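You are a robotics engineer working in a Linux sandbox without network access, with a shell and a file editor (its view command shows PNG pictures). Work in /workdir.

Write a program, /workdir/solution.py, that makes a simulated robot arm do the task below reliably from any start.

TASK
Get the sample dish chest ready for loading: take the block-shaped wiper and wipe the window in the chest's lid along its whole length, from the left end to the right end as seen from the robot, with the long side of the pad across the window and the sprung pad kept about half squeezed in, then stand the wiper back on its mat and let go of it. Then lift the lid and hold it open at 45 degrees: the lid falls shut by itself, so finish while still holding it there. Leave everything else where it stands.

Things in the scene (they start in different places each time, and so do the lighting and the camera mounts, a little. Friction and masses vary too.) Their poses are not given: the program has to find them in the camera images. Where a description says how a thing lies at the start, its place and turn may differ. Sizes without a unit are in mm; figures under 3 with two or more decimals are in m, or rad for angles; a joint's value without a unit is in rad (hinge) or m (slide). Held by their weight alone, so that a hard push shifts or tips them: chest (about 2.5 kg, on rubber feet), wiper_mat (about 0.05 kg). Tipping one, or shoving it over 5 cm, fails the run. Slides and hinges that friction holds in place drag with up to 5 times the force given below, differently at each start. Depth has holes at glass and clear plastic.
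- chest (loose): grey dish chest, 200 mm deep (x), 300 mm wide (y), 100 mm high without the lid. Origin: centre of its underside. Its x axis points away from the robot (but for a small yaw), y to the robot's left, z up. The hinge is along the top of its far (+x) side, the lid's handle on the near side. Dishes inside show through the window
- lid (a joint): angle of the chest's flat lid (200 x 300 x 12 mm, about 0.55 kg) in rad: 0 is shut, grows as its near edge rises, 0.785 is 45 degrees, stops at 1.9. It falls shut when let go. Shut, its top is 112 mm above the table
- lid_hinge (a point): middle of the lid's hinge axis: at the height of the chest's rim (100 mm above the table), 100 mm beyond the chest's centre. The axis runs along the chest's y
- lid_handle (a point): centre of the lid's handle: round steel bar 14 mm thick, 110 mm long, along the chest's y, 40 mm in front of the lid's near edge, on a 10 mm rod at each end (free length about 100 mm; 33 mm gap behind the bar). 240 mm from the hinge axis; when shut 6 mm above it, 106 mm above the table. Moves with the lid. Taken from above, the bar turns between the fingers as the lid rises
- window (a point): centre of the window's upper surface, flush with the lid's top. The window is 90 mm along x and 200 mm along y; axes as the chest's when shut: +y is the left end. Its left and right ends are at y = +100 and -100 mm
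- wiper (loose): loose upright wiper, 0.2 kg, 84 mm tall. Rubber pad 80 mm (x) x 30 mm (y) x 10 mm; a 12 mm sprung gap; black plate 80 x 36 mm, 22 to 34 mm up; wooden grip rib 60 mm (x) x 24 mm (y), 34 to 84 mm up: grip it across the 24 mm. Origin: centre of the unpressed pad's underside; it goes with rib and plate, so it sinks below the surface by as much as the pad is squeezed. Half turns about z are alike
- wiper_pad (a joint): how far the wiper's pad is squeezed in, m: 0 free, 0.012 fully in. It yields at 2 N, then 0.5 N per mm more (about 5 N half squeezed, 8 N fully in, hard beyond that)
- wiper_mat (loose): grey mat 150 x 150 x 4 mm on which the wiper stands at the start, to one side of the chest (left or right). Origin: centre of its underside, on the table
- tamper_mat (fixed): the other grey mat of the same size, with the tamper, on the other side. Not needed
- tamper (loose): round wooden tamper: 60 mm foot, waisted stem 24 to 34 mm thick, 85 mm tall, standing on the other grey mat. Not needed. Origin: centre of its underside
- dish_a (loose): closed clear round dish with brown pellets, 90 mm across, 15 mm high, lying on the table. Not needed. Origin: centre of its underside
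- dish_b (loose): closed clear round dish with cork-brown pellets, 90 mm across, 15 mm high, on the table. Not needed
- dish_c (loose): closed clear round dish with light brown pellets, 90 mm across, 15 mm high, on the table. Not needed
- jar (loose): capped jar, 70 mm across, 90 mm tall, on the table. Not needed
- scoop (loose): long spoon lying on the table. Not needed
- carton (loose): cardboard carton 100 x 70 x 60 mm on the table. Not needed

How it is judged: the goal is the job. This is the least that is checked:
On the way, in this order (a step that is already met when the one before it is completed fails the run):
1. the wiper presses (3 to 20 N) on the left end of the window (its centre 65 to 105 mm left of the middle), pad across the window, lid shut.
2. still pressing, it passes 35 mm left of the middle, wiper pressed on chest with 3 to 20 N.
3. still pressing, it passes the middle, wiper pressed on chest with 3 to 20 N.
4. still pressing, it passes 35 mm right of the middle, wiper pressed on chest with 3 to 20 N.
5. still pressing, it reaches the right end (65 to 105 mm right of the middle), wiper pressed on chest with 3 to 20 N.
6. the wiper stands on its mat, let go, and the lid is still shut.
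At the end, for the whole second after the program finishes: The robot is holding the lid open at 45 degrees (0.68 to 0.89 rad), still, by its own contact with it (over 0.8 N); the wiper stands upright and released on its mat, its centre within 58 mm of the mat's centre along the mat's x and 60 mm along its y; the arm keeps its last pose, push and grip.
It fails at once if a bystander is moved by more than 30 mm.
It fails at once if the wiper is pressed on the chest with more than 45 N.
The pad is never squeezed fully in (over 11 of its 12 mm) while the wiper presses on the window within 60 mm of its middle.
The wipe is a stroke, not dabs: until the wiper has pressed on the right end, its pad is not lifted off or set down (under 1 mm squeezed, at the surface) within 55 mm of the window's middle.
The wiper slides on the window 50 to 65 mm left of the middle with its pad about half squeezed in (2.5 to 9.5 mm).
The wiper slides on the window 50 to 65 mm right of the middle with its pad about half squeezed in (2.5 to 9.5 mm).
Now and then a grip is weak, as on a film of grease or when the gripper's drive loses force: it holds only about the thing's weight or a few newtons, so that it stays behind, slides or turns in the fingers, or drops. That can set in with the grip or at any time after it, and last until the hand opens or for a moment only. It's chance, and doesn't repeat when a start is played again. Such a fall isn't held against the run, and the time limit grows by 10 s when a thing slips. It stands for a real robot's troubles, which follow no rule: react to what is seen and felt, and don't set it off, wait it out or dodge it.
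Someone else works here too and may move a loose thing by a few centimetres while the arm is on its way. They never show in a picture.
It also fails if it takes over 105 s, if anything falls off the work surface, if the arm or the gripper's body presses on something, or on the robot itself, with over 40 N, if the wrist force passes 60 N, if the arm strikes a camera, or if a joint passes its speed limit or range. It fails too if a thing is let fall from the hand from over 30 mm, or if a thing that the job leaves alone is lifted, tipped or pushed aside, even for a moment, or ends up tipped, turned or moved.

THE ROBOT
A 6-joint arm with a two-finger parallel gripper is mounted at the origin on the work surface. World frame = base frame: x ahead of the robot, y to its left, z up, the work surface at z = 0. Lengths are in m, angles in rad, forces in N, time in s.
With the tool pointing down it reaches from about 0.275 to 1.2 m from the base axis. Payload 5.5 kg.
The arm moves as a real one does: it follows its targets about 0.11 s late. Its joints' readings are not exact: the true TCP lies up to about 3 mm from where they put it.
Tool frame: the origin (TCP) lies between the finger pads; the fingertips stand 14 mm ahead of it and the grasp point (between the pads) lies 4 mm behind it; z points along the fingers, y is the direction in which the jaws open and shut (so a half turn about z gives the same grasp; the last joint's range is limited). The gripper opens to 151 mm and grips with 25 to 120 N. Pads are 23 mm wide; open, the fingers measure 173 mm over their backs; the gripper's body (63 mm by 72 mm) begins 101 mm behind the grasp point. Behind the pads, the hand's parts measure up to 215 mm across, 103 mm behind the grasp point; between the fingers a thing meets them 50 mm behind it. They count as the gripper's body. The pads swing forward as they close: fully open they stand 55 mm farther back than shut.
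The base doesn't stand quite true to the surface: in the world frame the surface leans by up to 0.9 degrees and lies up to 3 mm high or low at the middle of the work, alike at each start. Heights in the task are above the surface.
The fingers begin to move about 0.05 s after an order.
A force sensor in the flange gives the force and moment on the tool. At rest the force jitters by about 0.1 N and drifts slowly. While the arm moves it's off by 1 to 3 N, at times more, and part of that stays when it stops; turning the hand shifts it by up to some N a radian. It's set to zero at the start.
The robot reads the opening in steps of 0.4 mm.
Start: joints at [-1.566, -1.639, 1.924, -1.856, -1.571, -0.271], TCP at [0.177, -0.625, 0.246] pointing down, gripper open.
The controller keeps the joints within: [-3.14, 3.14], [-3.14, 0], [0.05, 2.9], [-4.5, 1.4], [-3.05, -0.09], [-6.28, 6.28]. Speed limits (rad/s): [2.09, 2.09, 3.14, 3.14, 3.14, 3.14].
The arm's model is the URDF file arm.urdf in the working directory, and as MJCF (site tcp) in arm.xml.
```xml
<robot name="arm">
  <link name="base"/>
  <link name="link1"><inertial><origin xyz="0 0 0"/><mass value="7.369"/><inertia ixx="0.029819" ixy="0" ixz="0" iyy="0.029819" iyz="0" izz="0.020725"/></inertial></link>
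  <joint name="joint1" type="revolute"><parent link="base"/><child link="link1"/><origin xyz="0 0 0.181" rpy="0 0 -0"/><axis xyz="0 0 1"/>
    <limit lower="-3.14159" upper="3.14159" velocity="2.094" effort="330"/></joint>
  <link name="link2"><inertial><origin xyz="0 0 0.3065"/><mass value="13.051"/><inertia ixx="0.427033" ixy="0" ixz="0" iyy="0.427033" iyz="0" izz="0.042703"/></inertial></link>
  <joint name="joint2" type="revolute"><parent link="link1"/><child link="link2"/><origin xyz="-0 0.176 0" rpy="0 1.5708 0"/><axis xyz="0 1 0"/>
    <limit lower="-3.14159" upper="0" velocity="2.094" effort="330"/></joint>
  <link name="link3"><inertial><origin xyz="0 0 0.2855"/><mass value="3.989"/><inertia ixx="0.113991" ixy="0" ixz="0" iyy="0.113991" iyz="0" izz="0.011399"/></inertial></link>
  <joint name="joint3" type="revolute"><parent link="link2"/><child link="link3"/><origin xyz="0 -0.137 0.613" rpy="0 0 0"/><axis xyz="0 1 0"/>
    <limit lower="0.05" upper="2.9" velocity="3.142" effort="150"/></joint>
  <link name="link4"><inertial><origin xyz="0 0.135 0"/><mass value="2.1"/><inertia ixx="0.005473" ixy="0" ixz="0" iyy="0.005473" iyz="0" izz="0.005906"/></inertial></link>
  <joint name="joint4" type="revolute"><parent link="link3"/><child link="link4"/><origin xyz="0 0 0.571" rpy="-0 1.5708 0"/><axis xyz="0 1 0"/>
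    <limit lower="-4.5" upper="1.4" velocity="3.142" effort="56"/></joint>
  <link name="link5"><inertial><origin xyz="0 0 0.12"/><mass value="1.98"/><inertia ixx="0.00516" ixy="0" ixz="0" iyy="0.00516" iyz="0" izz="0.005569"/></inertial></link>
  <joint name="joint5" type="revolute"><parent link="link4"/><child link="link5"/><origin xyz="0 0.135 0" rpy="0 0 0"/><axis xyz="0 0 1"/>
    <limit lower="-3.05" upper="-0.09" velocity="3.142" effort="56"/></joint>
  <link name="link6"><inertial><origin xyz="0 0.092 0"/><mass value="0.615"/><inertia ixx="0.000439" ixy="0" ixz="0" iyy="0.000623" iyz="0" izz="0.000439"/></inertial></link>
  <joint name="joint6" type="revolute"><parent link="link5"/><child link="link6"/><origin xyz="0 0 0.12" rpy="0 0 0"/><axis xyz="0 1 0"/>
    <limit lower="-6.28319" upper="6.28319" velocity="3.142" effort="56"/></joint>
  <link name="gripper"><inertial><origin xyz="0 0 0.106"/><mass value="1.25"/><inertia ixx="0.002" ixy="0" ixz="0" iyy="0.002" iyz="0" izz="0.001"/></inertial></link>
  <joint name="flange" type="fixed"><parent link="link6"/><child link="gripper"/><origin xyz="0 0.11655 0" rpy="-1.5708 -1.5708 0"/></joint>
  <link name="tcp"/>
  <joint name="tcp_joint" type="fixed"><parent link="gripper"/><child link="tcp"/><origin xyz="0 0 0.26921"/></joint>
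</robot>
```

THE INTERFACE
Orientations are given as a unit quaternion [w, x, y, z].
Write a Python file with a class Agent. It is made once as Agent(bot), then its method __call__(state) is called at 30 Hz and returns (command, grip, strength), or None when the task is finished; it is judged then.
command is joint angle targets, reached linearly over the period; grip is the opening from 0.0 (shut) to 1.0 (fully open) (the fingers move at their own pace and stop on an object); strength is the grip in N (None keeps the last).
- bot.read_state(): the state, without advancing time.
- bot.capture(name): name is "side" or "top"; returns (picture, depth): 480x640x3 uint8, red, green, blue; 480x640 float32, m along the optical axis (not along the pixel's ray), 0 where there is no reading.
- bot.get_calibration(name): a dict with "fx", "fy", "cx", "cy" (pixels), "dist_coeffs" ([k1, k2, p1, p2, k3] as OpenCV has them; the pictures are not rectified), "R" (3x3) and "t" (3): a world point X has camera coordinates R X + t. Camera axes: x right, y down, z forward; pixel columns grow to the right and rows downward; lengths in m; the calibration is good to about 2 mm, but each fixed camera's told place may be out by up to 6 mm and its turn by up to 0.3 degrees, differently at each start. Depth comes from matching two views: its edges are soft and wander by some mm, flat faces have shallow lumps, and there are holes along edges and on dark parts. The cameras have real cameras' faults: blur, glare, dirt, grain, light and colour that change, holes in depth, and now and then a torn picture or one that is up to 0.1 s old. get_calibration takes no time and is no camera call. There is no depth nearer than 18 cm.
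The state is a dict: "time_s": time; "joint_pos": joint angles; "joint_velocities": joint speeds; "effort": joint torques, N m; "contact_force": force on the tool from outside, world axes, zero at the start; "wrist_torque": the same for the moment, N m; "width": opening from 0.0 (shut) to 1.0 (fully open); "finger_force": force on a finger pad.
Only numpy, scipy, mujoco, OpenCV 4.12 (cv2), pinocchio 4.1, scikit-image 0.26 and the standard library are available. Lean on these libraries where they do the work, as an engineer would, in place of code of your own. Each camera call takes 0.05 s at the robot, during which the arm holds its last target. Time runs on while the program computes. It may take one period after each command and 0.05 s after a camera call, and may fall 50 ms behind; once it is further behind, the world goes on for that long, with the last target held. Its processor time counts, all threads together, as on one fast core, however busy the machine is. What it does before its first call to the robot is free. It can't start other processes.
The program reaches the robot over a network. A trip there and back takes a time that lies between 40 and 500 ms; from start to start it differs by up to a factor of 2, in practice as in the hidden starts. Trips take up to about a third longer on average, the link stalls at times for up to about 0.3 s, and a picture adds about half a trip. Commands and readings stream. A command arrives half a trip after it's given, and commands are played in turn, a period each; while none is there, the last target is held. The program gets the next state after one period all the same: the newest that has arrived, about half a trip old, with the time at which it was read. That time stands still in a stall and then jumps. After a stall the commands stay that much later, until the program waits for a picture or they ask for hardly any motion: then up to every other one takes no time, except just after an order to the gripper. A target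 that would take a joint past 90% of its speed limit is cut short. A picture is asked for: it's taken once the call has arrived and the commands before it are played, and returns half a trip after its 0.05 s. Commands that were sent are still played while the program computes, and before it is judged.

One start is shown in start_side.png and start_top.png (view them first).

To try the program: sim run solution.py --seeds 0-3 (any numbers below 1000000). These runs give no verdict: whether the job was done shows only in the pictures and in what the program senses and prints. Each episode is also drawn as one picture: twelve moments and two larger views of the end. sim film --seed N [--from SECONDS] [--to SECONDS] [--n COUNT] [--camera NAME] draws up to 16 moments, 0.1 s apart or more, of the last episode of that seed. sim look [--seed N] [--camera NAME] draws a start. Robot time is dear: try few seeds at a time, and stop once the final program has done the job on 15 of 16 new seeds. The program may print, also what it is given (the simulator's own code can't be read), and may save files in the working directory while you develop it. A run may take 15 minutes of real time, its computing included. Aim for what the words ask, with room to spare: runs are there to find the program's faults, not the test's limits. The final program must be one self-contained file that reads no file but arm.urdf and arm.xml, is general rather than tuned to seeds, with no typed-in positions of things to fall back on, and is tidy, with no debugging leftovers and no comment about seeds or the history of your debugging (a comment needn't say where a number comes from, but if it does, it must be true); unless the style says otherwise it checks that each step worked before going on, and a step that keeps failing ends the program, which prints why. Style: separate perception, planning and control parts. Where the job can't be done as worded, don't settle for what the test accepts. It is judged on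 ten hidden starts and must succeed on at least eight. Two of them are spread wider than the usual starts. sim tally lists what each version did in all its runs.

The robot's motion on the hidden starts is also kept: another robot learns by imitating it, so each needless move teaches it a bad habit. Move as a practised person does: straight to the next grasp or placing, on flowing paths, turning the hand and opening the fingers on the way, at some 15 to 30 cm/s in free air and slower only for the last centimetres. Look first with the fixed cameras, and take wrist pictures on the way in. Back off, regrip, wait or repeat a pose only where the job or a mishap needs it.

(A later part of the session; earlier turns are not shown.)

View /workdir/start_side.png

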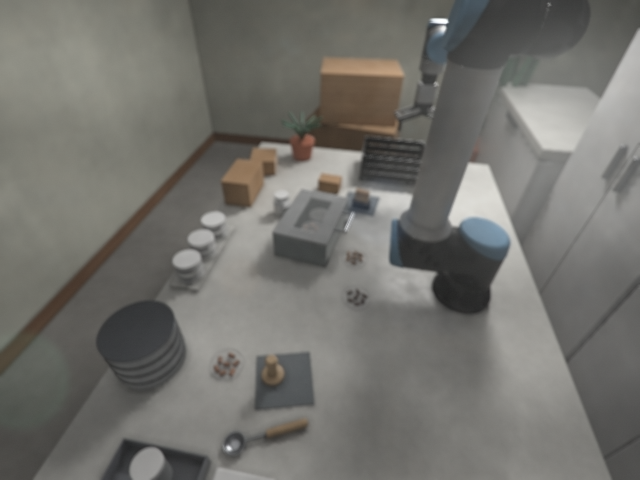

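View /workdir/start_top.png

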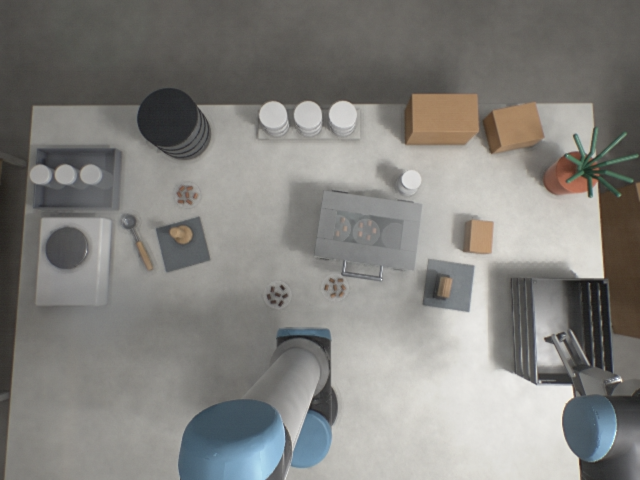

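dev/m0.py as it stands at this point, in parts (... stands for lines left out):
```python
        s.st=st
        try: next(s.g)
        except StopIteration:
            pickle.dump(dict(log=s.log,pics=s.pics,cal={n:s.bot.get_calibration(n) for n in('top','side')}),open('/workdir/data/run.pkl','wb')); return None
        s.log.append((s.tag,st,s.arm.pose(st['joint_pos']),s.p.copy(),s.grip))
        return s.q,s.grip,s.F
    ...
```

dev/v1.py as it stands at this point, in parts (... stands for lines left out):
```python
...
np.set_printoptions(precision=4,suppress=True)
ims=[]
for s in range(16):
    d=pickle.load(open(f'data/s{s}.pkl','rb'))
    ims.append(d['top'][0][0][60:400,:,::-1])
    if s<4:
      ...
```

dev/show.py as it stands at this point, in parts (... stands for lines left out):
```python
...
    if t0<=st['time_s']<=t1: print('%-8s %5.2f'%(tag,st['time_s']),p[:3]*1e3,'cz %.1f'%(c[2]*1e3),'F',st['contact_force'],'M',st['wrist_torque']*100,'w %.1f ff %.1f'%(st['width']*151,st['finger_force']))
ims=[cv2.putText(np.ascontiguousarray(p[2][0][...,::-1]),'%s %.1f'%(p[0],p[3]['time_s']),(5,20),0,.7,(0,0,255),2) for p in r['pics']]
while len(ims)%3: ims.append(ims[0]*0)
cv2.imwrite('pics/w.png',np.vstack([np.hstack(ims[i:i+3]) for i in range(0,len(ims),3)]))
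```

```bash
cd /workdir; cat > solution.py <<'E'
"""Wipe the window of the dish chest, put the wiper back and hold the lid at 45 degrees.

Perception matches box models of the things against the camera images (Scene), planning turns
their poses into smooth paths for the hand, and control plays those paths, checks each step by
sight or feel and recovers from mishaps (Robot, Job).

A pose is [x, y, z, roll, pitch, yaw] in the table frame: the base frame levelled to the work
surface. The hand's frame lies at the TCP, with z towards the wrist and y along the jaws.
"""
from collections import namedtuple
from itertools import product

import cv2
import mujoco
import numpy as np
from scipy import ndimage
from scipy.spatial import cKDTree
from scipy.spatial.transform import Rotation

PERIOD = 1 / 30
X, Y, Z, ROLL, PITCH, YAW = range(6)

# Shapes in the things' own frames; a box is (low corner, high corner).
LID_TOP = 0.112
CHEST_HALF = np.array([0.100, 0.150])
CHEST_BOXES = [((*-CHEST_HALF, 0.0), (*CHEST_HALF, LID_TOP))]
WINDOW_HALF = np.array([0.045, 0.100])
HINGE = np.array([0.100, 0.0, 0.100])
HINGE_TO_HANDLE = np.array([-0.240, 0.0, 0.006])
HANDLE_THICKNESS = 0.014
WIPER_TOP = 0.084
RIB_HALF = np.array([0.030, 0.012])
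RIB_BOTTOM = 0.034
WIPER_BOXES = [((*-RIB_HALF, RIB_BOTTOM), (*RIB_HALF, WIPER_TOP)),
               ((-0.040, -0.018, 0.022), (0.040, 0.018, RIB_BOTTOM)),
               ((-0.040, -0.015, 0.0), (0.040, 0.015, 0.010))]
PAD_PRELOAD, PAD_STIFFNESS = 2.0, 500.0
MAT_HALF, MAT_TOP = 0.075, 0.004
FULL_OPENING = 0.151
FINGERTIP = 0.014


def make_pose(position, yaw, roll=0.0, pitch=0.0):
    return np.array([*position, roll, pitch, yaw], float)


def rotation(pose):
    return Rotation.from_euler("xyz", pose[3:]).as_matrix()


def from_matrix(position, matrix):
    return np.array([*position, *Rotation.from_matrix(matrix).as_euler("xyz")])


def to_world(pose, points):
    return pose[:3] + np.asarray(points) @ rotation(pose).T


def to_local(pose, points):
    return (np.asarray(points) - pose[:3]) @ rotation(pose)


def compose(pose, relative):
    return from_matrix(to_world(pose, relative[:3]), rotation(pose) @ rotation(relative))


def inverse(pose):
    return from_matrix(to_local(pose, np.zeros(3)), rotation(pose).T)


def raised(pose, rise):
    return pose + [0, 0, rise, 0, 0, 0]


def wrapped(angle, period=2 * np.pi):
    return (angle + period / 2) % period - period / 2


def levelling(normal):
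    """The least rotation that turns a normal upright."""
    return Rotation.align_vectors([[0, 0, 1]], [normal])[0].as_matrix()


class Mishap(Exception):
    """A step did not work; the job recovers and tries it again."""


# ---------------------------------------------------------------------------------------------
# Perception
# ---------------------------------------------------------------------------------------------

WORK_RADIUS = 0.9
GOOD_MATCH = 0.82
GOOD_MAT_OUTLINE = 0.25

Match = namedtuple("Match", "score pose")


class Camera:
    """A fixed camera; a pixel's point is origin + depth * ray."""

    def __init__(self, calibration):
        self.K = np.array([[calibration["fx"], 0, calibration["cx"]],
                           [0, calibration["fy"], calibration["cy"]], [0, 0, 1]])
        self.distortion = np.array(calibration["dist_coeffs"], float)
        self.R = np.array(calibration["R"], float)
        self.origin = -self.R.T @ np.array(calibration["t"], float)
        pixels = np.mgrid[:480, :640][::-1].reshape(2, -1).T.astype(np.float32)
        flat = cv2.undistortPoints(pixels[:, None], self.K, self.distortion).reshape(480, 640, 2)
        self.rays = (np.dstack([flat, np.ones((480, 640))]) @ self.R).astype(np.float32)

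    def table_plane(self, depth):
        """A point on the work surface and its normal."""
        points = (self.origin + self.rays[::4, ::4] * depth[::4, ::4, None])[depth[::4, ::4] > 0]
        points = points[(np.abs(points[:, Z]) < 0.03) & (np.hypot(*points.T[:2]) < WORK_RADIUS)]
        inliers = points
        for tolerance in (0.010, 0.005, 0.004, 0.004):
            if len(inliers) < 500:
                raise Mishap("the work surface is not visible")
            centre = inliers.mean(0)
            normal = np.linalg.eigh(np.cov(inliers.T))[1][:, 0]
            inliers = points[np.abs((points - centre) @ normal) < tolerance]
        return centre, normal * np.sign(normal[Z])

    def level(self, centre, normal, table_from_base):
        """Move into the table frame, so that the plane this camera sees becomes z = 0."""
        turn = levelling(normal)
        height = (self.origin - centre) @ normal
        self.origin = np.array([*(table_from_base @ self.origin)[:2], height])
        self.R = self.R @ turn.T
        self.rays = self.rays @ turn.T.astype(np.float32)

    def project(self, points):
        seen = (points.reshape(-1, 3) - self.origin) @ self.R.T
        pixels = cv2.projectPoints(seen, np.zeros(3), np.zeros(3), self.K, self.distortion)[0]
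        return pixels.reshape(*points.shape[:-1], 2).astype(np.float32)


class View:
    """One picture, with each pixel's height above the table."""

    def __init__(self, camera, picture, depth):
        self.camera, self.picture, self.depth = camera, picture, depth
        self.valid = depth > 0
        self.height = (np.float32(camera.origin[Z]) + camera.rays[..., Z] * depth) * self.valid

    def points(self, where):
        return self.camera.origin + self.camera.rays[where] * self.depth[where][..., None]

    def between(self, low, high):
        return (self.height > low) & (self.height < high)

    def blobs(self, mask, least_pixels):
        """The points of each connected patch of a mask."""
        mask = mask.astype(np.uint8)
        _, labels, stats, _ = cv2.connectedComponentsWithStats(cv2.medianBlur(mask, 3) & mask)
        for label in np.flatnonzero(stats[1:, cv2.CC_STAT_AREA] >= least_pixels) + 1:
            u, v, width, height = stats[label, :4]
            patch = np.s_[v:v + height, u:u + width]
            yield self.points(patch)[labels[patch] == label]


def soften(image, sigma=1.0):
    return cv2.GaussianBlur(image.astype(np.float32), (0, 0), sigma)


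def footprint(points):
    """Centre, length, width and lengthwise direction of the rectangle around some points."""
    centre, sides, angle = cv2.minAreaRect(points[:, :2].astype(np.float32))
    return np.array(centre), max(sides), min(sides), np.radians(angle + 90 * (sides[0] < sides[1]))


def over_chest(chest, points, margin=0.0):
    return (np.abs(to_local(chest, points)[..., :2]) < CHEST_HALF + margin).all(-1)


class Matcher:
    """Compares a thing made of boxes with the part of a view around its rough pose."""

    boxes = ()

    def __init__(self, view, pose):
        self.origin = view.camera.origin
        bounds = zip(np.min(self.boxes, (0, 1)) - 0.02, np.max(self.boxes, (0, 1)) + 0.02)
        corners = to_world(pose, list(product(*bounds)))
        pixels = view.camera.project(corners)
        u0, v0 = np.clip(pixels.min(0), 0, (636, 476)).astype(int)
        u1, v1 = np.clip(pixels.max(0), (u0 + 4, v0 + 4), (640, 480)).astype(int)
        self.patch = np.s_[v0:v1, u0:u1]
        self.rays = view.camera.rays[self.patch]
        self.valid = view.valid[self.patch]
        self.height = view.height[self.patch]
        self.backdrop = np.zeros_like(self.height)
        self.unhidden = ~ndimage.binary_dilation(self.height > corners[:, Z].max(), iterations=2)

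    def render(self, pose, boxes):
        """Per pixel, the height at which its ray meets the boxes, and where in their frame."""
        origin = to_local(pose, self.origin).astype(np.float32)
        rays = np.tensordot(rotation(pose).T.astype(np.float32), self.rays, (1, 2))
        rays[rays == 0] = 1e-9
        depth = np.full(self.height.shape, 10, np.float32)
        for box in np.float32(boxes):
            low, high = (box - origin)[:, :, None, None] / rays
            enter, leave = np.minimum(low, high).max(0), np.maximum(low, high).min(0)
            depth = np.where(enter < leave, np.minimum(enter, depth), depth)
        height = np.maximum(self.origin[Z] + self.rays[..., Z] * depth, 0)
        return height, origin[:, None, None] + rays * depth

    def appearance(self, hit, visible):
        """The expected and the observed image of the thing's distinctive feature."""
        raise NotImplementedError

    def residual(self, pose):
        height, hit = self.render(pose, self.boxes)
        shape = (soften(np.maximum(height, self.backdrop)) - self.height) / 0.03
        expected, observed = self.appearance(hit, height > self.backdrop)
        return np.concatenate([shape[self.unhidden & self.valid],
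                               3 * (expected - observed)[self.unhidden]])

    def evidence(self, pose):
        """The share of what is seen that the pose explains, and the share of the thing in view."""
        height, hit = self.render(pose, self.boxes)
        visible = height > self.backdrop
        near = ndimage.binary_dilation(visible, iterations=5) & self.unhidden
        model = soften(np.maximum(height, self.backdrop))
        expected, observed = self.appearance(hit, visible)

        def unexplained(error, signal, where):
            return (np.sum(error[where] ** 2) + 1e-9) / (np.sum(signal[where] ** 2) + 1e-9)

        shape = unexplained(model - self.height, model - soften(self.backdrop), near & self.valid)
        feature = unexplained(expected - observed, observed, near)
        return 1 - 0.65 * shape - 0.35 * feature, np.sum(visible & near) / (np.sum(height > 0) + 1)


class ChestMatcher(Matcher):
    """The chest's feature is the hole that its window leaves in the depth image."""

    boxes = CHEST_BOXES

    def __init__(self, view, pose):
        super().__init__(view, pose)
        hit = self.render(pose, self.boxes)[1]
        self.lid = (np.abs(hit[:2].T) < CHEST_HALF - 0.02).all(-1).T
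        self.holes = soften(~self.valid) * self.lid

    def appearance(self, hit, visible):
        glass = (np.abs(hit[X]) < WINDOW_HALF[X]) & (np.abs(hit[Y]) < WINDOW_HALF[Y])
        return soften(glass) * self.lid, self.holes


class WiperMatcher(Matcher):
    """The wiper's feature is the warm colour of its wooden rib among grey surroundings."""

    boxes = WIPER_BOXES

    def __init__(self, view, pose, chest, fingers=None):
        super().__init__(view, pose)
        self.backdrop = self.render(chest, CHEST_BOXES)[0]
        if fingers:
            self.unhidden &= self.render(*fingers)[0] <= self.render(pose, self.boxes)[0]
        colour = view.picture[self.patch].astype(np.float32) + 1
        red, blue = colour[..., 0], colour[..., 2]
        warmth = soften(red - np.median(red / blue) * blue, 0.7)
        self.wood = warmth / max(np.percentile(warmth, 98), 25)

    def appearance(self, hit, visible):
        rib = visible & (hit[Z] > RIB_BOTTOM + 1e-4)
        top = rib & (hit[Z] > WIPER_TOP - 1e-4)
        flank = rib & (np.abs(hit[Y]) > RIB_HALF[Y] - 1e-4)
        faces = np.array([soften(top), soften(flank), soften(rib & ~top & ~flank)])
        seen = faces[:, self.unhidden]
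        shades = np.linalg.solve(seen @ seen.T + 0.1 * np.eye(3), seen @ self.wood[self.unhidden])
        return np.tensordot(np.maximum(shades, 0), faces, 1), self.wood


def fit(matchers, pose, free=(X, Y, YAW)):
    """Refine a pose by robust Gauss-Newton steps, with slopes taken over about a pixel."""
    def residual(pose):
        return np.concatenate([matcher.residual(pose) for matcher in matchers])

    size = np.abs(matchers[0].boxes)[..., :2].max()
    steps = np.diag([0.002] * 3 + [0.002 / size] * 3)[list(free)]
    for _ in range(10):
        error = residual(pose)
        weight = 1 / np.sqrt(1 + error ** 2)
        slope = np.array([residual(pose + s) - residual(pose - s) for s in steps]) * weight / 2
        update = np.linalg.solve(slope @ slope.T + 0.03 * np.eye(len(free)),
                                 -slope @ (error * weight))
        pose = pose + np.clip(1.5 * update, -3, 3) @ steps
        if np.abs(update).max() < 0.15:
            break
    scores, shares = np.transpose([matcher.evidence(pose) for matcher in matchers])
    return Match(np.average(scores, weights=shares) if shares.sum() > 0.3 else 0.0, pose)


def best(matches):
    """The pose of the best match, or None if it is not a good one."""
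    score, pose = max(matches, key=lambda match: match.score, default=Match(0.0, None))
    return pose if score > GOOD_MATCH else None


def match_chest(view, guess):
    return fit([ChestMatcher(view, guess)], guess)


def chest_matches(view):
    for points in view.blobs(view.between(LID_TOP - 0.012, LID_TOP + 0.012), 800):
        centre, length, width, direction = footprint(points)
        if 0.25 < length < 0.35 and 0.16 < width < 0.29:
            yaw = wrapped(direction, np.pi / 2)
            ahead = np.array([np.cos(yaw), np.sin(yaw)])
            far_edge = centre + ahead * width / 2
            yield match_chest(view, make_pose([*far_edge - ahead * CHEST_HALF[X], 0], yaw))


def outlines(view, chest, low, high, least_pixels):
    """Wiper-sized patches at some height over the table or the lid: (foot point, direction)."""
    above = view.between(low, LID_TOP + high)
    on_lid = np.zeros_like(above)
    on_lid[above] = over_chest(chest, view.points(above), 0.012)
    for floor, side in ((MAT_TOP, ~on_lid), (LID_TOP, on_lid)):
        for points in view.blobs(view.between(floor + low, floor + high) & side, least_pixels):
            centre, length, _, direction = footprint(points)
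            if 0.025 < length < 0.13 and np.hypot(*centre) < WORK_RADIUS:
                yield np.array([*centre, floor]), direction


def match_wiper(views, chest, guess, free=(X, Y, YAW), fingers=None):
    return fit([WiperMatcher(view, guess, chest, fingers) for view in views], guess, free)


def standing_wiper_matches(views, chest):
    for view in views:
        for foot, direction in outlines(view, chest, WIPER_TOP - 0.018, WIPER_TOP + 0.012, 25):
            yield match_wiper(views, chest, make_pose(foot, direction))


def fallen_wiper_matches(views, chest):
    """Tries the wiper on its flank and on its end; the rib droops to the surface either way."""
    rests = [((0.016, 0.042, 150), 4, ROLL, make_pose([0, 0.042, 0.022], 0, roll=1.69)),
             ((0.052, 0.090, 60), 2, PITCH, make_pose([-0.048, 0, 0.045], 0, pitch=1.72))]
    for view, (band, turns, tilt, lying) in product(views, rests):
        for (foot, direction), turn in product(outlines(view, chest, *band), range(turns)):
            guess = compose(make_pose(foot, 0), make_pose(lying[:3], 0))
            heading = make_pose(foot, direction + turn * 2 * np.pi / turns)
            guess = make_pose(to_world(heading, lying[:3]), heading[YAW], *lying[ROLL:YAW])
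            if WiperMatcher(view, guess, chest).evidence(guess)[0] > 0.6:
                yield match_wiper(views, chest, guess, (X, Y, Z, tilt, YAW))


def is_upright(wiper):
    return rotation(wiper)[Z, Z] > 0.95


def match_mat(views, near):
    """Find the mat's outline, dark inside and bright outside, in plan views around a place."""
    def gradient(image):
        return np.dstack(np.gradient(soften(image)))

    cell, reach, radius = 0.003, 28, 38
    span = np.arange(-reach - radius, reach + radius + 1) * cell
    x, y = np.meshgrid(span, span, indexing="ij")
    grid = np.dstack([x + near[X], y + near[Y], np.full_like(x, MAT_TOP)])
    edges = np.zeros((*x.shape, 2), np.float32)
    for view in views:
        pixels = view.camera.project(grid)
        grey = cv2.remap(view.picture, pixels, None, cv2.INTER_LINEAR).mean(-1)
        hidden = cv2.remap(view.height, pixels, None, cv2.INTER_NEAREST) > 0.014
        slope = gradient(np.log(grey + 10))
        slope[ndimage.binary_dilation(hidden, iterations=3)] = 0
        edges += slope / (np.linalg.norm(slope, axis=-1, keepdims=True) + 0.02) / len(views)
    inner = np.s_[reach:-reach, reach:-reach]
    matches = []
    for yaw in np.radians(np.arange(-45, 45, 3)):
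        local = to_local(make_pose([near[X], near[Y], 0], yaw), grid[inner])[..., :2]
        outline = gradient(np.abs(local).max(-1) > MAT_HALF)
        scores = cv2.matchTemplate(edges, outline, cv2.TM_CCORR) * cell / (8 * MAT_HALF)
        row, column = np.unravel_index(scores.argmax(), scores.shape)
        matches.append(Match(scores.max(), make_pose(grid[row + radius, column + radius], yaw)))
    return max(matches, key=lambda match: match.score)


def sighting_error(view, hand):
    """How far to the side of its true place a camera sees the upright hand.

    The gripper's outline is symmetric about its axis from every side.
    """
    across = np.cross([0, 0, 1], hand[:3] - view.camera.origin)
    across /= np.linalg.norm(across)
    points = view.points(view.between(hand[Z] + 0.04, hand[Z] + 0.24)) - hand[:3]
    points = points[np.hypot(*points.T[:2]) < 0.07]
    levels = (points[:, Z] / 0.01).astype(int)
    slices = [points[levels == level] @ across for level in np.unique(levels)]
    middles = [(row.min() + row.max()) / 2 for row in slices if len(row) > 15]
    if len(middles) < 10:
        return np.zeros(3)
    low, middle, high = np.percentile(middles, [25, 50, 75])
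    return across * middle * (high - low < 0.005 and abs(middle) < 0.015)


class Scene:
    """Where the things are, kept up to date from pictures."""

    def __init__(self, bot):
        self.bot = bot
        self.cameras = {name: Camera(bot.get_calibration(name)) for name in ("top", "side")}
        shots = {name: bot.capture(name) for name in self.cameras}
        planes = {name: self.cameras[name].table_plane(shots[name][1]) for name in shots}
        self.table_from_base = levelling(sum(normal for _, normal in planes.values()))
        for name, camera in self.cameras.items():
            camera.level(*planes[name], self.table_from_base)
        views = [View(self.cameras[name], *shots[name]) for name in shots]

        chests = [best(chest_matches(view)) for view in views]
        if any(chest is None for chest in chests):
            raise Mishap("the chest is not visible")
        self.chest = np.mean(chests, axis=0)
        for view, chest in zip(views, chests):
            view.camera.origin += (self.chest - chest)[:3]

        self.wiper = best(standing_wiper_matches(views[:1], self.chest))
        if self.wiper is None and not self.search_wiper(views):
            raise Mishap("the wiper is not visible")
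        self.mat = make_pose([*self.wiper[:2], MAT_TOP], 0)
        self.update_mat(views)

    def look(self, name):
        return View(self.cameras[name], *self.bot.capture(name))

    def register(self, error):
        """Remove an offset between what the cameras see and where the arm is."""
        for camera in self.cameras.values():
            camera.origin -= error
        for pose in (self.chest, self.wiper, self.mat):
            pose[:3] -= error

    def glance(self, hand):
        """Take a side picture, line it up with the upright hand and follow the chest in it."""
        for _ in range(3):
            view = self.look("side")
            self.register(sighting_error(view, hand))
            if self.update_chest(view):
                return view
        raise Mishap("the chest is not visible with its lid shut")

    def update_chest(self, view):
        chest = best([match_chest(view, self.chest)])
        if chest is None or np.linalg.norm((chest - self.chest)[:2]) > 0.005:
            shifts = product((-0.025, 0.025), repeat=2)
            guesses = [self.chest + [*shift, 0, 0, 0, 0] for shift in shifts]
            chest = best(match_chest(view, match_chest(view, guess).pose) for guess in guesses)
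        if chest is not None:
            self.chest = chest
        return chest is not None

    def update_mat(self, views):
        score, mat = match_mat(views, self.mat)
        if score > GOOD_MAT_OUTLINE:
            self.mat = mat

    def search_wiper(self, views):
        wiper = best(standing_wiper_matches(views, self.chest))
        if wiper is None:
            wiper = best(fallen_wiper_matches(views, self.chest))
        if wiper is not None:
            self.wiper = wiper
        return wiper is not None

    def update_wiper(self, side):
        """Confirm the wiper's pose in a side view; look from the top too if it has changed."""
        seen = best([match_wiper([side], self.chest, self.wiper)])
        if seen is not None:
            change = seen - self.wiper
            if np.hypot(*change[:2]) < 0.008 and abs(change[YAW]) < 0.2:
                return
        if not self.search_wiper([self.look("top"), side]):
            raise Mishap("the wiper is not where it was")

    def held_wiper(self, view, hand, opening, in_hand):
        """The wiper's pose as seen between the fingers, in the hand's frame."""
        inner, outer = opening / 2, opening / 2 + 0.025
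        fingers = hand, [((-0.015, inner, -0.016), (0.015, outer, 0.1)),
                         ((-0.015, -outer, -0.016), (0.015, -inner, 0.1))]

        def match(slide, turn):
            slip = make_pose([0, 0, -slide], 0, pitch=turn)
            guess = compose(hand, compose(slip, in_hand))
            return match_wiper([view], self.chest, guess, (X, Y, Z, PITCH), fingers)

        wiper = best([match(0, 0)])
        if wiper is None:
            wiper = best(match(*slip) for slip in product((0.005, 0.025), (-0.5, 0, 0.5)))
        return None if wiper is None else compose(inverse(hand), wiper)

    def wiper_on_mat(self):
        offset = to_local(self.mat, self.wiper[:3])
        return is_upright(self.wiper) and np.abs(offset).max() < 0.048

    def obstacles(self):
        """Points on the things around the wiper."""
        views = [self.look(name) for name in self.cameras]
        points = np.vstack([blob[::3] for view in views
                            for blob in view.blobs(view.between(0.02, 0.22), 60)])
        centre = to_world(self.wiper, [0, 0, WIPER_TOP / 2])
        return points[np.linalg.norm(points - centre, axis=1) > 0.07]


# ---------------------------------------------------------------------------------------------
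# Planning
# ---------------------------------------------------------------------------------------------

TRAVEL_SPEED, APPROACH_SPEED, WIPE_SPEED, LID_SPEED, TOUCH_SPEED = 0.27, 0.11, 0.10, 0.13, 0.02
TURN_RATE = 1.3
INNER_RADIUS = 0.37                 # paths keep this far from the base axis
CLEARANCE = 0.04                    # over the tallest thing, the chest
GRASP_HEIGHT = 0.058                # TCP over the wiper's origin: fingertips just clear the plate
STROKE_END = 0.087                  # the pad's edge then lies at the window's end
WIPE_SQUEEZE = 0.006
LID_ANGLE = np.pi / 4
RIB_OPENING = 0.062
RIB_ENDS_OPENING = 0.090
HANDLE_OPENING = 0.036              # puts the far finger in the middle of the gap behind the bar
LOOKOUT_HEIGHT = 0.28


class Kinematics:
    FLIP = np.diag([1.0, -1.0, -1.0])   # between the tool frame and the hand's frame

    def __init__(self):
        self.model = mujoco.MjModel.from_xml_path("arm.xml")
        self.data = mujoco.MjData(self.model)
        self.tcp = self.data.site("tcp")
        self.table_from_base = np.eye(3)

    def place(self, joints):
        self.data.qpos[:] = joints
        mujoco.mj_kinematics(self.model, self.data)
        return self.tcp.xpos, self.tcp.xmat.reshape(3, 3) @ self.FLIP

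    def hand_pose(self, joints):
        position, matrix = self.place(joints)
        return from_matrix(self.table_from_base @ position, self.table_from_base @ matrix)

    def solve(self, pose, joints):
        """The joint angles for a hand pose, near the given ones; None if there are none."""
        goal = self.table_from_base.T @ pose[:3]
        goal_matrix = self.table_from_base.T @ rotation(pose)
        jacobian = np.zeros((6, 6))
        low, high = self.model.jnt_range.T
        for _ in range(20):
            position, matrix = self.place(joints)
            error = np.r_[goal - position, Rotation.from_matrix(goal_matrix @ matrix.T).as_rotvec()]
            if np.abs(error).max() < 1e-5:
                return joints if np.all((joints > low + 0.03) & (joints < high - 0.03)) else None
            mujoco.mj_comPos(self.model, self.data)
            mujoco.mj_jacSite(self.model, self.data, jacobian[:3], jacobian[3:], self.tcp.id)
            step = np.linalg.lstsq(jacobian, error, rcond=1e-4)[0]
            joints = joints + step * min(1, 0.4 / np.abs(step).max())
        return None

    def room(self, joints, obstacles):
        """Rough free distance of the hand and wrist from things, the table and the arm itself."""
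        tcp, matrix = self.place(joints)
        _, base, shoulder, elbow, *wrist = self.data.xpos[:7]
        knuckles = [tcp + matrix @ [0, side, 0.05] for side in (-0.05, 0.05)]
        body = [tcp + matrix @ [0, 0, back] for back in (0.12, 0.18, 0.24, 0.31)]
        centres = np.array([*knuckles, *body, *wrist])
        radii = np.repeat([0.022, 0.045, 0.07], [2, 4, 3])
        upper_arm = self.data.body("link2").xmat.reshape(3, 3)[:, Z]
        arm = cKDTree(np.vstack([np.linspace(np.zeros(3), base, 4), np.linspace(base, shoulder, 4),
                                 np.linspace(shoulder, shoulder + 0.6 * upper_arm, 12)]))
        gaps = [obstacles.query(centres)[0], centres[:, Z], arm.query(centres)[0] - 0.09]
        return np.min(gaps - radii)


def smooth_path(start, legs, blend):
    """Poses, one a period, along legs of (pose, speed), with corners and ends rounded in time."""
    poses, times = [start], [0.0]
    for pose, speed in legs:
        change = pose - poses[-1]
        change[3:] = wrapped(change[3:])
        poses.append(poses[-1] + change)
        times.append(times[-1] + max(np.linalg.norm(change[:3]) / speed,
                                     np.linalg.norm(change[3:]) / TURN_RATE, 1e-6))
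    window = np.hanning(round(blend / PERIOD) + 2)[1:-1]
    ticks = np.arange(2 - len(window), times[-1] / PERIOD + len(window)) * PERIOD
    return np.transpose([np.convolve(np.interp(ticks, times, values), window, "valid")
                         for values in np.transpose(poses)]) / window.sum()


def travel_legs(start, goal, hang):
    """Legs that take the hand, and what hangs below it, over everything to a goal."""
    cruise = LID_TOP + CLEARANCE + hang
    first, last = (raised(pose, max(cruise - pose[Z], 0)) for pose in (start, goal))
    last[3:] = first[3:] + wrapped(last[3:] - first[3:])
    line = np.linspace(first, last, 21)
    radii = np.hypot(line[:, X], line[:, Y])
    nearest = radii.argmin()
    if 0 < nearest < len(line) - 1:
        bow = max(min(INNER_RADIUS, radii[0], radii[-1]) - radii[nearest], 0)
        arc = np.sin(np.linspace(0, np.pi, len(line)))
        line[:, :2] += np.outer(bow * arc, line[nearest, :2] / radii[nearest])
    return [(pose, TRAVEL_SPEED) for pose in line] + [(goal, 0.7 * TRAVEL_SPEED)]


def nearest_yaw(yaw, hand):
    """Of two directions half a turn apart, the one that needs less turning of the hand."""
    return hand[YAW] + wrapped(yaw - hand[YAW], np.pi)


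def rib_grasp(wiper, hand):
    return make_pose(to_world(wiper, [0, 0, GRASP_HEIGHT]), nearest_yaw(wiper[YAW], hand))


def on_lid(chest, left, hand):
    """The pose of the wiper standing across the lid, some way left of its middle."""
    return make_pose(to_world(chest, [0, left, LID_TOP]), nearest_yaw(chest[YAW], hand))


def handle_grasp(chest, hand, angle=0.0):
    bar = to_world(chest, HINGE + Rotation.from_euler("y", angle).apply(HINGE_TO_HANDLE))
    return raised(make_pose(bar, nearest_yaw(chest[YAW] + np.pi / 2, hand)), -0.003)


def plan_righting(kinematics, joints, wiper, mat, obstacles):
    """A leaning grasp of a fallen wiper, and a pose on the mat in which the arm can stand it."""
    obstacles = cKDTree(obstacles)

    def reach(joints, start, goal):
        """The joint angles at the goal, if the way there is free and they turn gently on it."""
        for pose in smooth_path(start, travel_legs(start, goal, WIPER_TOP), 0.5)[::3]:
            previous, joints = joints, kinematics.solve(pose, joints)
            if (joints is None or np.abs(joints - previous).max() > 3 * PERIOD * 1.8
                    or kinematics.room(joints, obstacles) < 0.008):
                return None
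        return joints

    hand = kinematics.hand_pose(joints)
    top = rotation(wiper)[:, Z]
    heading = np.arctan2(top[Y], top[X])
    yaw = nearest_yaw(heading, hand)
    rib = to_world(wiper, [0, 0, GRASP_HEIGHT]) + [0, 0, 0.004]
    for lean in np.radians([45, 30, 60, 15]):
        grasp = make_pose(rib, yaw, pitch=lean * np.cos(yaw - heading))
        at_grasp = reach(joints, hand, grasp)
        if at_grasp is None:
            continue
        hand_on_wiper = compose(inverse(wiper), grasp)
        stood = from_matrix(mat[:3], levelling(top) @ rotation(wiper))
        for turn in sorted(np.radians(np.arange(-150, 181, 30)), key=abs):
            spot = make_pose(mat[:3], stood[YAW] + turn)
            if reach(at_grasp, grasp, compose(spot, hand_on_wiper)) is not None:
                return grasp, spot
    raise Mishap("there is no room to stand the fallen wiper up")


# ---------------------------------------------------------------------------------------------
# Control
# ---------------------------------------------------------------------------------------------

WIPER_GRIP, HANDLE_GRIP = 40.0, 25.0
BUMP_FORCE = 28.0
MOST_MISHAPS = 6

Reading = namedtuple("Reading", "time hand force opening finger_force")


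def pad_load(squeeze):
    return np.where(squeeze > 0, PAD_PRELOAD + PAD_STIFFNESS * squeeze, 0.0)


def find_contact(readings):
    """The hand's height where the pad met the surface, and the force reading before it did.

    The pad's known step and slope are fitted to the force, which makes the sensor's offset
    drop out. The height is None if there was no contact.
    """
    heights = np.array([reading.hand[Z] for reading in readings])
    forces = np.array([reading.force[Z] for reading in readings])
    candidates = heights.min() + np.arange(0, 0.014, 0.0002)
    offsets = forces - pad_load(candidates[:, None] - heights)
    index = offsets.var(axis=1).argmin()
    return candidates[index] if index > 2 else None, offsets[index].mean()


class Robot:
    """Moves the hand and keeps what it feels. Its motions are generators that yield each period."""

    def __init__(self):
        self.kinematics = Kinematics()
        self.joints = self.target = None
        self.step = np.zeros(6)
        self.opening, self.strength = FULL_OPENING, WIPER_GRIP
        self.held_width = None
        self.readings = []

    @property
    def now(self):
        return self.readings[-1]

    def sense(self, state):
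        if self.joints is None:
            self.joints = np.array(state["joint_pos"])
        if not self.readings or state["time_s"] > self.now.time:
            self.readings.append(Reading(
                state["time_s"], self.kinematics.hand_pose(state["joint_pos"]),
                np.array(state["contact_force"]), state["width"] * FULL_OPENING,
                state["finger_force"]))

    def command(self):
        return self.joints, self.opening / FULL_OPENING, self.strength

    def level(self, table_from_base):
        self.kinematics.table_from_base = table_from_base
        self.target = self.kinematics.hand_pose(self.joints)

    def mean_force(self, count):
        return np.mean([reading.force for reading in self.readings[-count:]], axis=0)

    def grip_is_firm(self):
        return self.now.finger_force > self.strength / 2

    def aim(self, pose):
        joints = self.kinematics.solve(pose, self.joints)
        if joints is None:
            raise Mishap("a pose is out of the arm's reach")
        self.step = wrapped(pose - self.target)
        self.joints, self.target = joints, pose

    def follow(self, poses):
        """Play poses, watching for a bump and for losing what is held."""
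        resting = self.mean_force(3)
        for pose in poses:
            self.aim(pose)
            yield
            if np.linalg.norm(self.now.force - resting) > BUMP_FORCE:
                self.aim(self.now.hand)
                self.step = np.zeros(6)
                raise Mishap("the hand bumped into something")
            if self.held_width and self.now.opening < self.held_width / 2:
                self.held_width = None
                raise Mishap("the grip slipped off")

    def move(self, legs, blend=0.5):
        yield from self.follow(smooth_path(self.target, legs, blend))

    def hold(self, seconds, until=lambda: False):
        for _ in range(round(seconds / PERIOD)):
            if until():
                break
            yield from self.follow([self.target])
        return until()

    def settle(self):
        yield from self.hold(1.5, lambda: np.abs(self.now.hand - self.target)[:3].max() < 0.0007)

    def brake(self):
        for step in np.linspace(self.step, np.zeros(6), 7):
            self.aim(self.target + step)
            yield

    def grip(self, width, strength):
        """Close the fingers on something of a known width."""
        opened, self.opening, self.strength = self.opening, 0.0, strength

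        def stopped():
            openings = [reading.opening for reading in self.readings[-3:]]
            return np.ptp(openings) < 0.0005 and openings[-1] < opened - 0.004

        yield from self.hold(2.5, stopped)
        if abs(self.now.opening - width) > 0.005:
            raise Mishap(f"the fingers closed to {self.now.opening * 1000:.0f} mm "
                         f"instead of {width * 1000:.0f} mm")
        self.held_width = width

    def release(self, opening):
        self.held_width = None
        halfway = min((self.now.opening + opening) / 2, opening - 0.003)
        self.opening = opening
        if not (yield from self.hold(2.5, lambda: self.now.opening > halfway)):
            raise Mishap("the fingers did not open")


class Job:
    """The steps of the task. Each checks its outcome and raises a Mishap if it went wrong."""

    def __init__(self, bot, robot):
        self.bot, self.robot = bot, robot
        self.scene = self.lookout = self.in_hand = None
        self.wiped = self.returned = False

    def run(self):
        for attempt in range(MOST_MISHAPS):
            try:
                if self.scene is None:
                    self.survey()
                elif attempt:
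                    yield from self.recover()
                if not self.returned:
                    yield from self.take_wiper()
                    if not self.wiped:
                        yield from self.wipe()
                    yield from self.return_wiper()
                yield from self.open_lid()
                print("Done: the window is wiped, the wiper is back and the lid is held open.")
                return
            except Mishap as mishap:
                print(f"At {self.robot.now.time:.1f} s {mishap}.")
        print(f"Giving up after {MOST_MISHAPS} mishaps.")

    def survey(self):
        self.scene = Scene(self.bot)
        self.robot.level(self.scene.table_from_base)
        self.lookout = self.robot.target

    def hand_for(self, wiper):
        """The hand's pose that brings the held wiper into a pose."""
        return compose(wiper, inverse(self.in_hand))

    def take_wiper(self):
        robot, scene = self.robot, self.scene
        robot.opening = RIB_OPENING
        hover = raised(rib_grasp(scene.wiper, robot.target), 0.065)
        yield from robot.move(travel_legs(robot.target, hover, FINGERTIP))
        scene.update_wiper(scene.glance(robot.target))
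        if not is_upright(scene.wiper):
            raise Mishap("the wiper has fallen over")
        grasp = rib_grasp(scene.wiper, robot.target)
        yield from robot.move([(raised(grasp, 0.055), APPROACH_SPEED), (grasp, APPROACH_SPEED)], 0.3)
        yield from robot.grip(2 * RIB_HALF[Y], WIPER_GRIP)
        self.in_hand = make_pose([0, 0, -GRASP_HEIGHT], 0)

    def carry_over(self, spot):
        """Bring the wiper over a spot and look at it there. Returns the view and if it slipped."""
        robot, scene = self.robot, self.scene
        hover = raised(self.hand_for(spot), CLEARANCE)
        yield from robot.move(travel_legs(robot.target, hover, GRASP_HEIGHT))
        yield from robot.hold(0.1)
        for _ in range(3):
            view = scene.glance(robot.target)
            seen = scene.held_wiper(view, robot.target, robot.held_width, self.in_hand)
            yield from robot.hold(PERIOD)
            if seen is not None:
                break
        else:
            raise Mishap("the wiper is not visible in the hand")
        slipped = abs(seen[Z] - self.in_hand[Z]) > 0.006 or abs(seen[PITCH]) > 0.12
        scene.register(rotation(robot.target)[:, Y] * seen[Y])
        changed = [X, Z, PITCH] if slipped else []
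        self.in_hand[changed] = seen[changed]
        return view, slipped

    def press(self, spot, squeeze):
        """Lower the pad on to a spot until it is felt to yield. Returns what find_contact does."""
        robot = self.robot
        touching = self.hand_for(spot)
        first = len(robot.readings)
        yield from robot.move([(raised(touching, 0.006), APPROACH_SPEED),
                               (raised(touching, -squeeze), TOUCH_SPEED)], 0.3)
        for _ in range(6):
            yield from robot.settle()
            contact, unloaded = find_contact(robot.readings[first:])
            if contact is not None:
                return contact, unloaded
            yield from robot.move([(raised(robot.target, -0.004), TOUCH_SPEED)], 0.2)
        raise Mishap("the pad did not meet the surface")

    def set_down(self, spot, opening=RIB_OPENING):
        yield from self.press(spot, 0.003)
        yield from self.robot.release(opening)
        self.scene.wiper, self.in_hand = spot.copy(), None

    def wipe(self):
        robot, scene = self.robot, self.scene
        _, slipped = yield from self.carry_over(on_lid(scene.chest, STROKE_END, robot.target))
        if slipped or not robot.grip_is_firm():
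            raise Mishap("the wiper is loose in the fingers")
        left, right = (on_lid(scene.chest, end, robot.target) for end in (STROKE_END, -STROKE_END))
        contact, unloaded = yield from self.press(left, WIPE_SQUEEZE - 0.001)
        start, end = self.hand_for(left), self.hand_for(right)
        start[Z] = end[Z] = contact - WIPE_SQUEEZE
        loads, trim = [], 0.0
        for pose in smooth_path(robot.target, [(start, TOUCH_SPEED), (end, WIPE_SPEED)], 0.4):
            yield from robot.follow([raised(pose, trim)])
            loads.append(robot.mean_force(8)[Z] - unloaded)
            excess = loads[-1] - np.clip(loads[-1], 3.8, 6.2)
            trim += 1.2 * PERIOD * excess / PAD_STIFFNESS
        self.wiped = True

    def return_wiper(self):
        robot, scene = self.robot, self.scene
        # Half of the quarter turn to the handle is made on this way, unwinding the last joint.
        yaw = robot.target[YAW] + np.copysign(np.pi / 4, robot.joints[-1])
        view, _ = yield from self.carry_over(make_pose(scene.mat[:3], yaw))
        scene.update_mat([view])
        yield from self.set_down(make_pose(scene.mat[:3], yaw))
        self.returned = True

    def open_lid(self):
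        robot, scene = self.robot, self.scene
        hover = raised(handle_grasp(scene.chest, robot.target), CLEARANCE)
        for pose in smooth_path(robot.target, travel_legs(robot.target, hover, FINGERTIP), 0.5):
            if pose[Z] > hover[Z]:
                robot.opening = HANDLE_OPENING
            yield from robot.follow([pose])
        scene.update_wiper(scene.glance(robot.target))
        if not scene.wiper_on_mat():
            raise Mishap("the wiper does not stand on its mat")
        grasp = handle_grasp(scene.chest, robot.target)
        yield from robot.move([(raised(grasp, 0.032), APPROACH_SPEED),
                               (grasp, APPROACH_SPEED / 2)], 0.3)
        yield from robot.grip(HANDLE_THICKNESS, HANDLE_GRIP)
        yield from robot.move([(handle_grasp(scene.chest, grasp, angle), LID_SPEED)
                               for angle in np.linspace(0, LID_ANGLE, 20)])
        yield from robot.settle()
        if not robot.grip_is_firm():
            raise Mishap("the handle is loose in the fingers")

    def recover(self):
        """Free the hand, lift it clear and find out how things stand."""
        robot, scene = self.robot, self.scene
        yield from robot.brake()
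        if robot.held_width and self.in_hand is not None:
            over = over_chest(scene.chest, robot.target[:3])
            yield from self.set_down(make_pose([*robot.target[:2], LID_TOP if over else MAT_TOP], robot.target[YAW]))
        elif robot.opening == 0 and robot.now.opening > 0.005:
            yield from robot.release(robot.now.opening + 0.02)
        self.in_hand = None
        up = raised(robot.target, max(LOOKOUT_HEIGHT - robot.target[Z], 0))
        yield from robot.move([(up, TRAVEL_SPEED), (make_pose(up[:3], up[YAW]), TRAVEL_SPEED)])
        views = [scene.look("top"), scene.glance(robot.target)]
        if not scene.search_wiper(views):
            yield from robot.move(travel_legs(robot.target, self.lookout, FINGERTIP))
            raise Mishap("the wiper is not visible")
        self.returned = self.wiped and scene.wiper_on_mat()


class Agent:
    def __init__(self, bot):
        self.robot = Robot()
        self.steps = Job(bot, self.robot).run()

    def __call__(self, state):
        self.robot.sense(state)
        try:
            next(self.steps)
        except StopIteration:
            return None
        return self.robot.command()
E
cat > dev/logger.py <<'E'


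# ---- development logging ----
import pickle as _pk, time as _tm, traceback as _tb
np.set_printoptions(precision=1, suppress=True, linewidth=200)
def _f(p): return None if p is None else np.r_[p[:3]*1e3, np.degrees(p[3:])]
def _wrap(owner, name, fmt):
    fn = owner[name] if isinstance(owner, dict) else getattr(owner, name)
    def w(*a, **k):
        t=_tm.process_time(); r = fn(*a, **k); _notes.append('  %s %s (%.2fs)' % (name, fmt(r, a), _tm.process_time()-t)); return r
    owner.__setitem__(name, w) if isinstance(owner, dict) else setattr(owner, name, w)
_notes=[]
_best=best
def best(ms):
    ms=sorted(ms,key=lambda m:-m.score); _notes.append('  best %s %s'%(['%.2f'%m.score for m in ms[:3]], _f(ms[0].pose) if ms else None)); return _best(ms)
_wrap(globals(),'sighting_error',lambda r,a:r*1e3)
_wrap(globals(),'match_mat',lambda r,a:('%.2f'%r.score,_f(r.pose)))
_wrap(globals(),'find_contact',lambda r,a:(r[0] and round(r[0]*1e3,1),round(r[1],2)))
_wrap(Scene,'held_wiper',lambda r,a:_f(r))
_Agent=Agent
class _Bot:
    def __init__(s,b,a): s.b=b; s.a=a
    def get_calibration(s,n): return s.b.get_calibration(n)
    def read_state(s): return s.b.read_state()
    def capture(s,n):
        r=s.b.capture(n); st=s.b.read_state(); s.a.pics.append((s.a.tag,n,r,st,s.a.robot.target)); _notes.append('%.1f %s %s'%(st['time_s'],s.a.tag,n)); return r
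class Agent(_Agent):
    def __init__(s,bot):
        s.log=[];s.pics=[];s.tag='';s.b=bot; super().__init__(_Bot(bot,s))
    def fault(s,st,r): return r
    def __call__(s,st):
        try: r=super().__call__(st)
        except Exception: print(_tb.format_exc()); r=None
        g=s.steps; names=[]
        while g is not None and hasattr(g,'gi_code'): names.append(g.gi_code.co_name); g=g.gi_yieldfrom
        s.tag='/'.join(n for n in names[1:4] if n!='follow')
        if r is not None: r=s.fault(st,r)
        if s.robot.target is not None: s.log.append((s.tag,st,s.robot.now.hand,s.robot.target.copy(),s.robot.opening))
        if r is None or np.linalg.norm(st['contact_force'])>35:
            cal={n:s.b.get_calibration(n) for n in('top','side')}
            _pk.dump(dict(log=s.log,pics=s.pics,cal=cal),open('/workdir/data/run.pkl','wb')); open('/workdir/data/run.txt','w').write('\n'.join(_notes).replace('np.float64','').replace('array','')+'\n')
        return r
E
cat > dev/go.sh <<'E'
#!/bin/bash
# usage: go.sh seed... ; FAULT=file appends an injected fault
cd /workdir; cat solution.py dev/logger.py $FAULT > dev/logged.py
for s in "$@"; do rm -f data/run.*; sim run dev/logged.py --seeds $s | grep -v '^1 run\|printed:' | sed 's/(forces smoothed.*limit)//'; mv data/run.pkl data/r$s.pkl; mv data/run.txt data/r$s.txt; done
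E
chmod +x dev/go.sh
cat > dev/t4.py <<'E'
import sys,pickle,time; sys.path.insert(0,'.')
from solution import *
import solution
ims=[]
class B:
    def __init__(s,d,k): s.d=d;s.k=k
    def get_calibration(s,n): return s.d[n+'_cal']
    def capture(s,n): return s.d[n][s.k]
for s in range(16):
    d=pickle.load(open(f'data/s{s}.pkl','rb')); t=time.process_time(); sc=Scene(B(d,1)); t=time.process_time()-t
    V=[sc.look('top'),sc.look('side')]
    ws=sorted([m.score for m in standing_wiper_matches(V[:1],sc.chest)])[::-1]; w2=sorted([m.score for m in standing_wiper_matches(V[1:],sc.chest)])[::-1]
    t1=time.process_time();fs=sorted([m.score for m in fallen_wiper_matches(V,sc.chest)])[::-1];t1=time.process_time()-t1
    ms=[match_mat(v,sc.wiper) for v in (V,V[:1],V[1:])]
    print(s,'%.2fs'%t,'chest',np.round([match_chest(v,sc.chest).score for v in V],2),'wiper',np.round(ws[:2],2),np.round(w2[:2],2),'fallen',np.round(fs[:2],2),'%.2fs'%t1,'mat',np.round([m.score for m in ms],2),np.round((ms[2].pose-ms[1].pose)[:2]*1e3))
    I=V[0].picture[...,::-1].copy()
    for p,h,z in((sc.mat,[.075,.075],0),(sc.chest,CHEST_HALF,.112),(sc.wiper,RIB_HALF,.084)):
        c=V[0].camera.project(to_world(p,np.array([[a*h[0],b*h[1],z] for a,b in((1,1),(1,-1),(-1,-1),(-1,1))]))); cv2.polylines(I,[np.int32(c*16)],True,(0,0,255),1,16,4)
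    ims.append(I[140:340,100:520])
cv2.imwrite('pics/w.png',np.vstack([np.hstack(ims[i:i+4]) for i in range(0,16,4)]))
E
OMP_NUM_THREADS=1 OPENBLAS_NUM_THREADS=1 python dev/t4.py
```

View /workdir/pics/w.png

```text
0 0.23s chest [0.99 0.98] wiper [0.97 0.53] [0.95 0.66] fallen [0.8  0.77] 0.23s mat [0.65 0.78 0.52] [ 3. -3.]
1 0.25s chest [0.99 0.99] wiper [0.97 0.69] [0.96 0.74] fallen [0.79 0.78] 0.26s mat [0.64 0.69 0.6 ] [0. 0.]
2 0.27s chest [0.99 0.98] wiper [0.98 0.69] [0.97 0.69] fallen [0.82 0.82] 0.35s mat [0.7  0.82 0.59] [ 0. -3.]
3 0.22s chest [0.99 0.99] wiper [0.94 0.38] [0.96 0.73] fallen [0.84 0.83] 0.29s mat [0.58 0.69 0.46] [0. 0.]
4 0.23s chest [0.99 0.98] wiper [0.94 0.72] [0.88 0.73] fallen [0.79 0.79] 0.29s mat [0.65 0.76 0.54] [6. 3.]
5 0.21s chest [0.99 0.98] wiper [0.97 0.68] [0.97 0.54] fallen [0.82 0.82] 0.25s mat [0.71 0.7  0.72] [0. 0.]
6 0.22s chest [0.99 1.  ] wiper [0.98 0.3 ] [0.98 0.65] fallen [0.82 0.82] 0.47s mat [0.72 0.67 0.78] [3. 0.]
7 0.26s chest [0.99 0.99] wiper [0.96 0.73] [0.95 0.68] fallen [0.83 0.83] 0.31s mat [0.66 0.77 0.55] [0. 3.]
8 0.25s chest [0.99 1.  ] wiper [0.98 0.7 ] [0.96 0.55] fallen [0.81 0.81] 0.39s mat [0.7  0.77 0.64] [0. 3.]
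9 0.25s chest [0.99 1.  ] wiper [0.94 0.67] [0.98 0.77] fallen [0.81 0.8 ] 0.38s mat [0.69 0.67 0.72] [0. 3.]
10 0.25s chest [0.99 0.98] wiper [0.98 0.7 ] [0.96 0.72] fallen [0.87 0.87] 0.36s mat [0.71 0.76 0.66] [3. 0.]
11 0.23s chest [0.99 0.98] wiper [0.96 0.6 ] [0.97 0.74] fallen [0.85 0.81] 0.29s mat [0.65 0.62 0.68] [3. 3.]
12 0.24s chest [0.99 0.98] wiper [0.97 0.7 ] [0.95 0.74] fallen [0.83 0.82] 0.47s mat [0.67 0.76 0.59] [3. 0.]
13 0.21s chest [0.99 0.98] wiper [0.96 0.57] [0.93 0.73] fallen [0.79 0.77] 0.26s mat [0.62 0.69 0.56] [3. 3.]
14 0.26s chest [0.99 1.  ] wiper [0.97 0.65] [0.99 0.78] fallen [0.82 0.82] 0.46s mat [0.78 0.8  0.76] [3. 0.]
15 0.24s chest [0.99 0.98] wiper [0.98 0.55] [0.99 0.77] fallen [0.83 0.83] 0.40s mat [0.78 0.79 0.78] [3. 3.]
```

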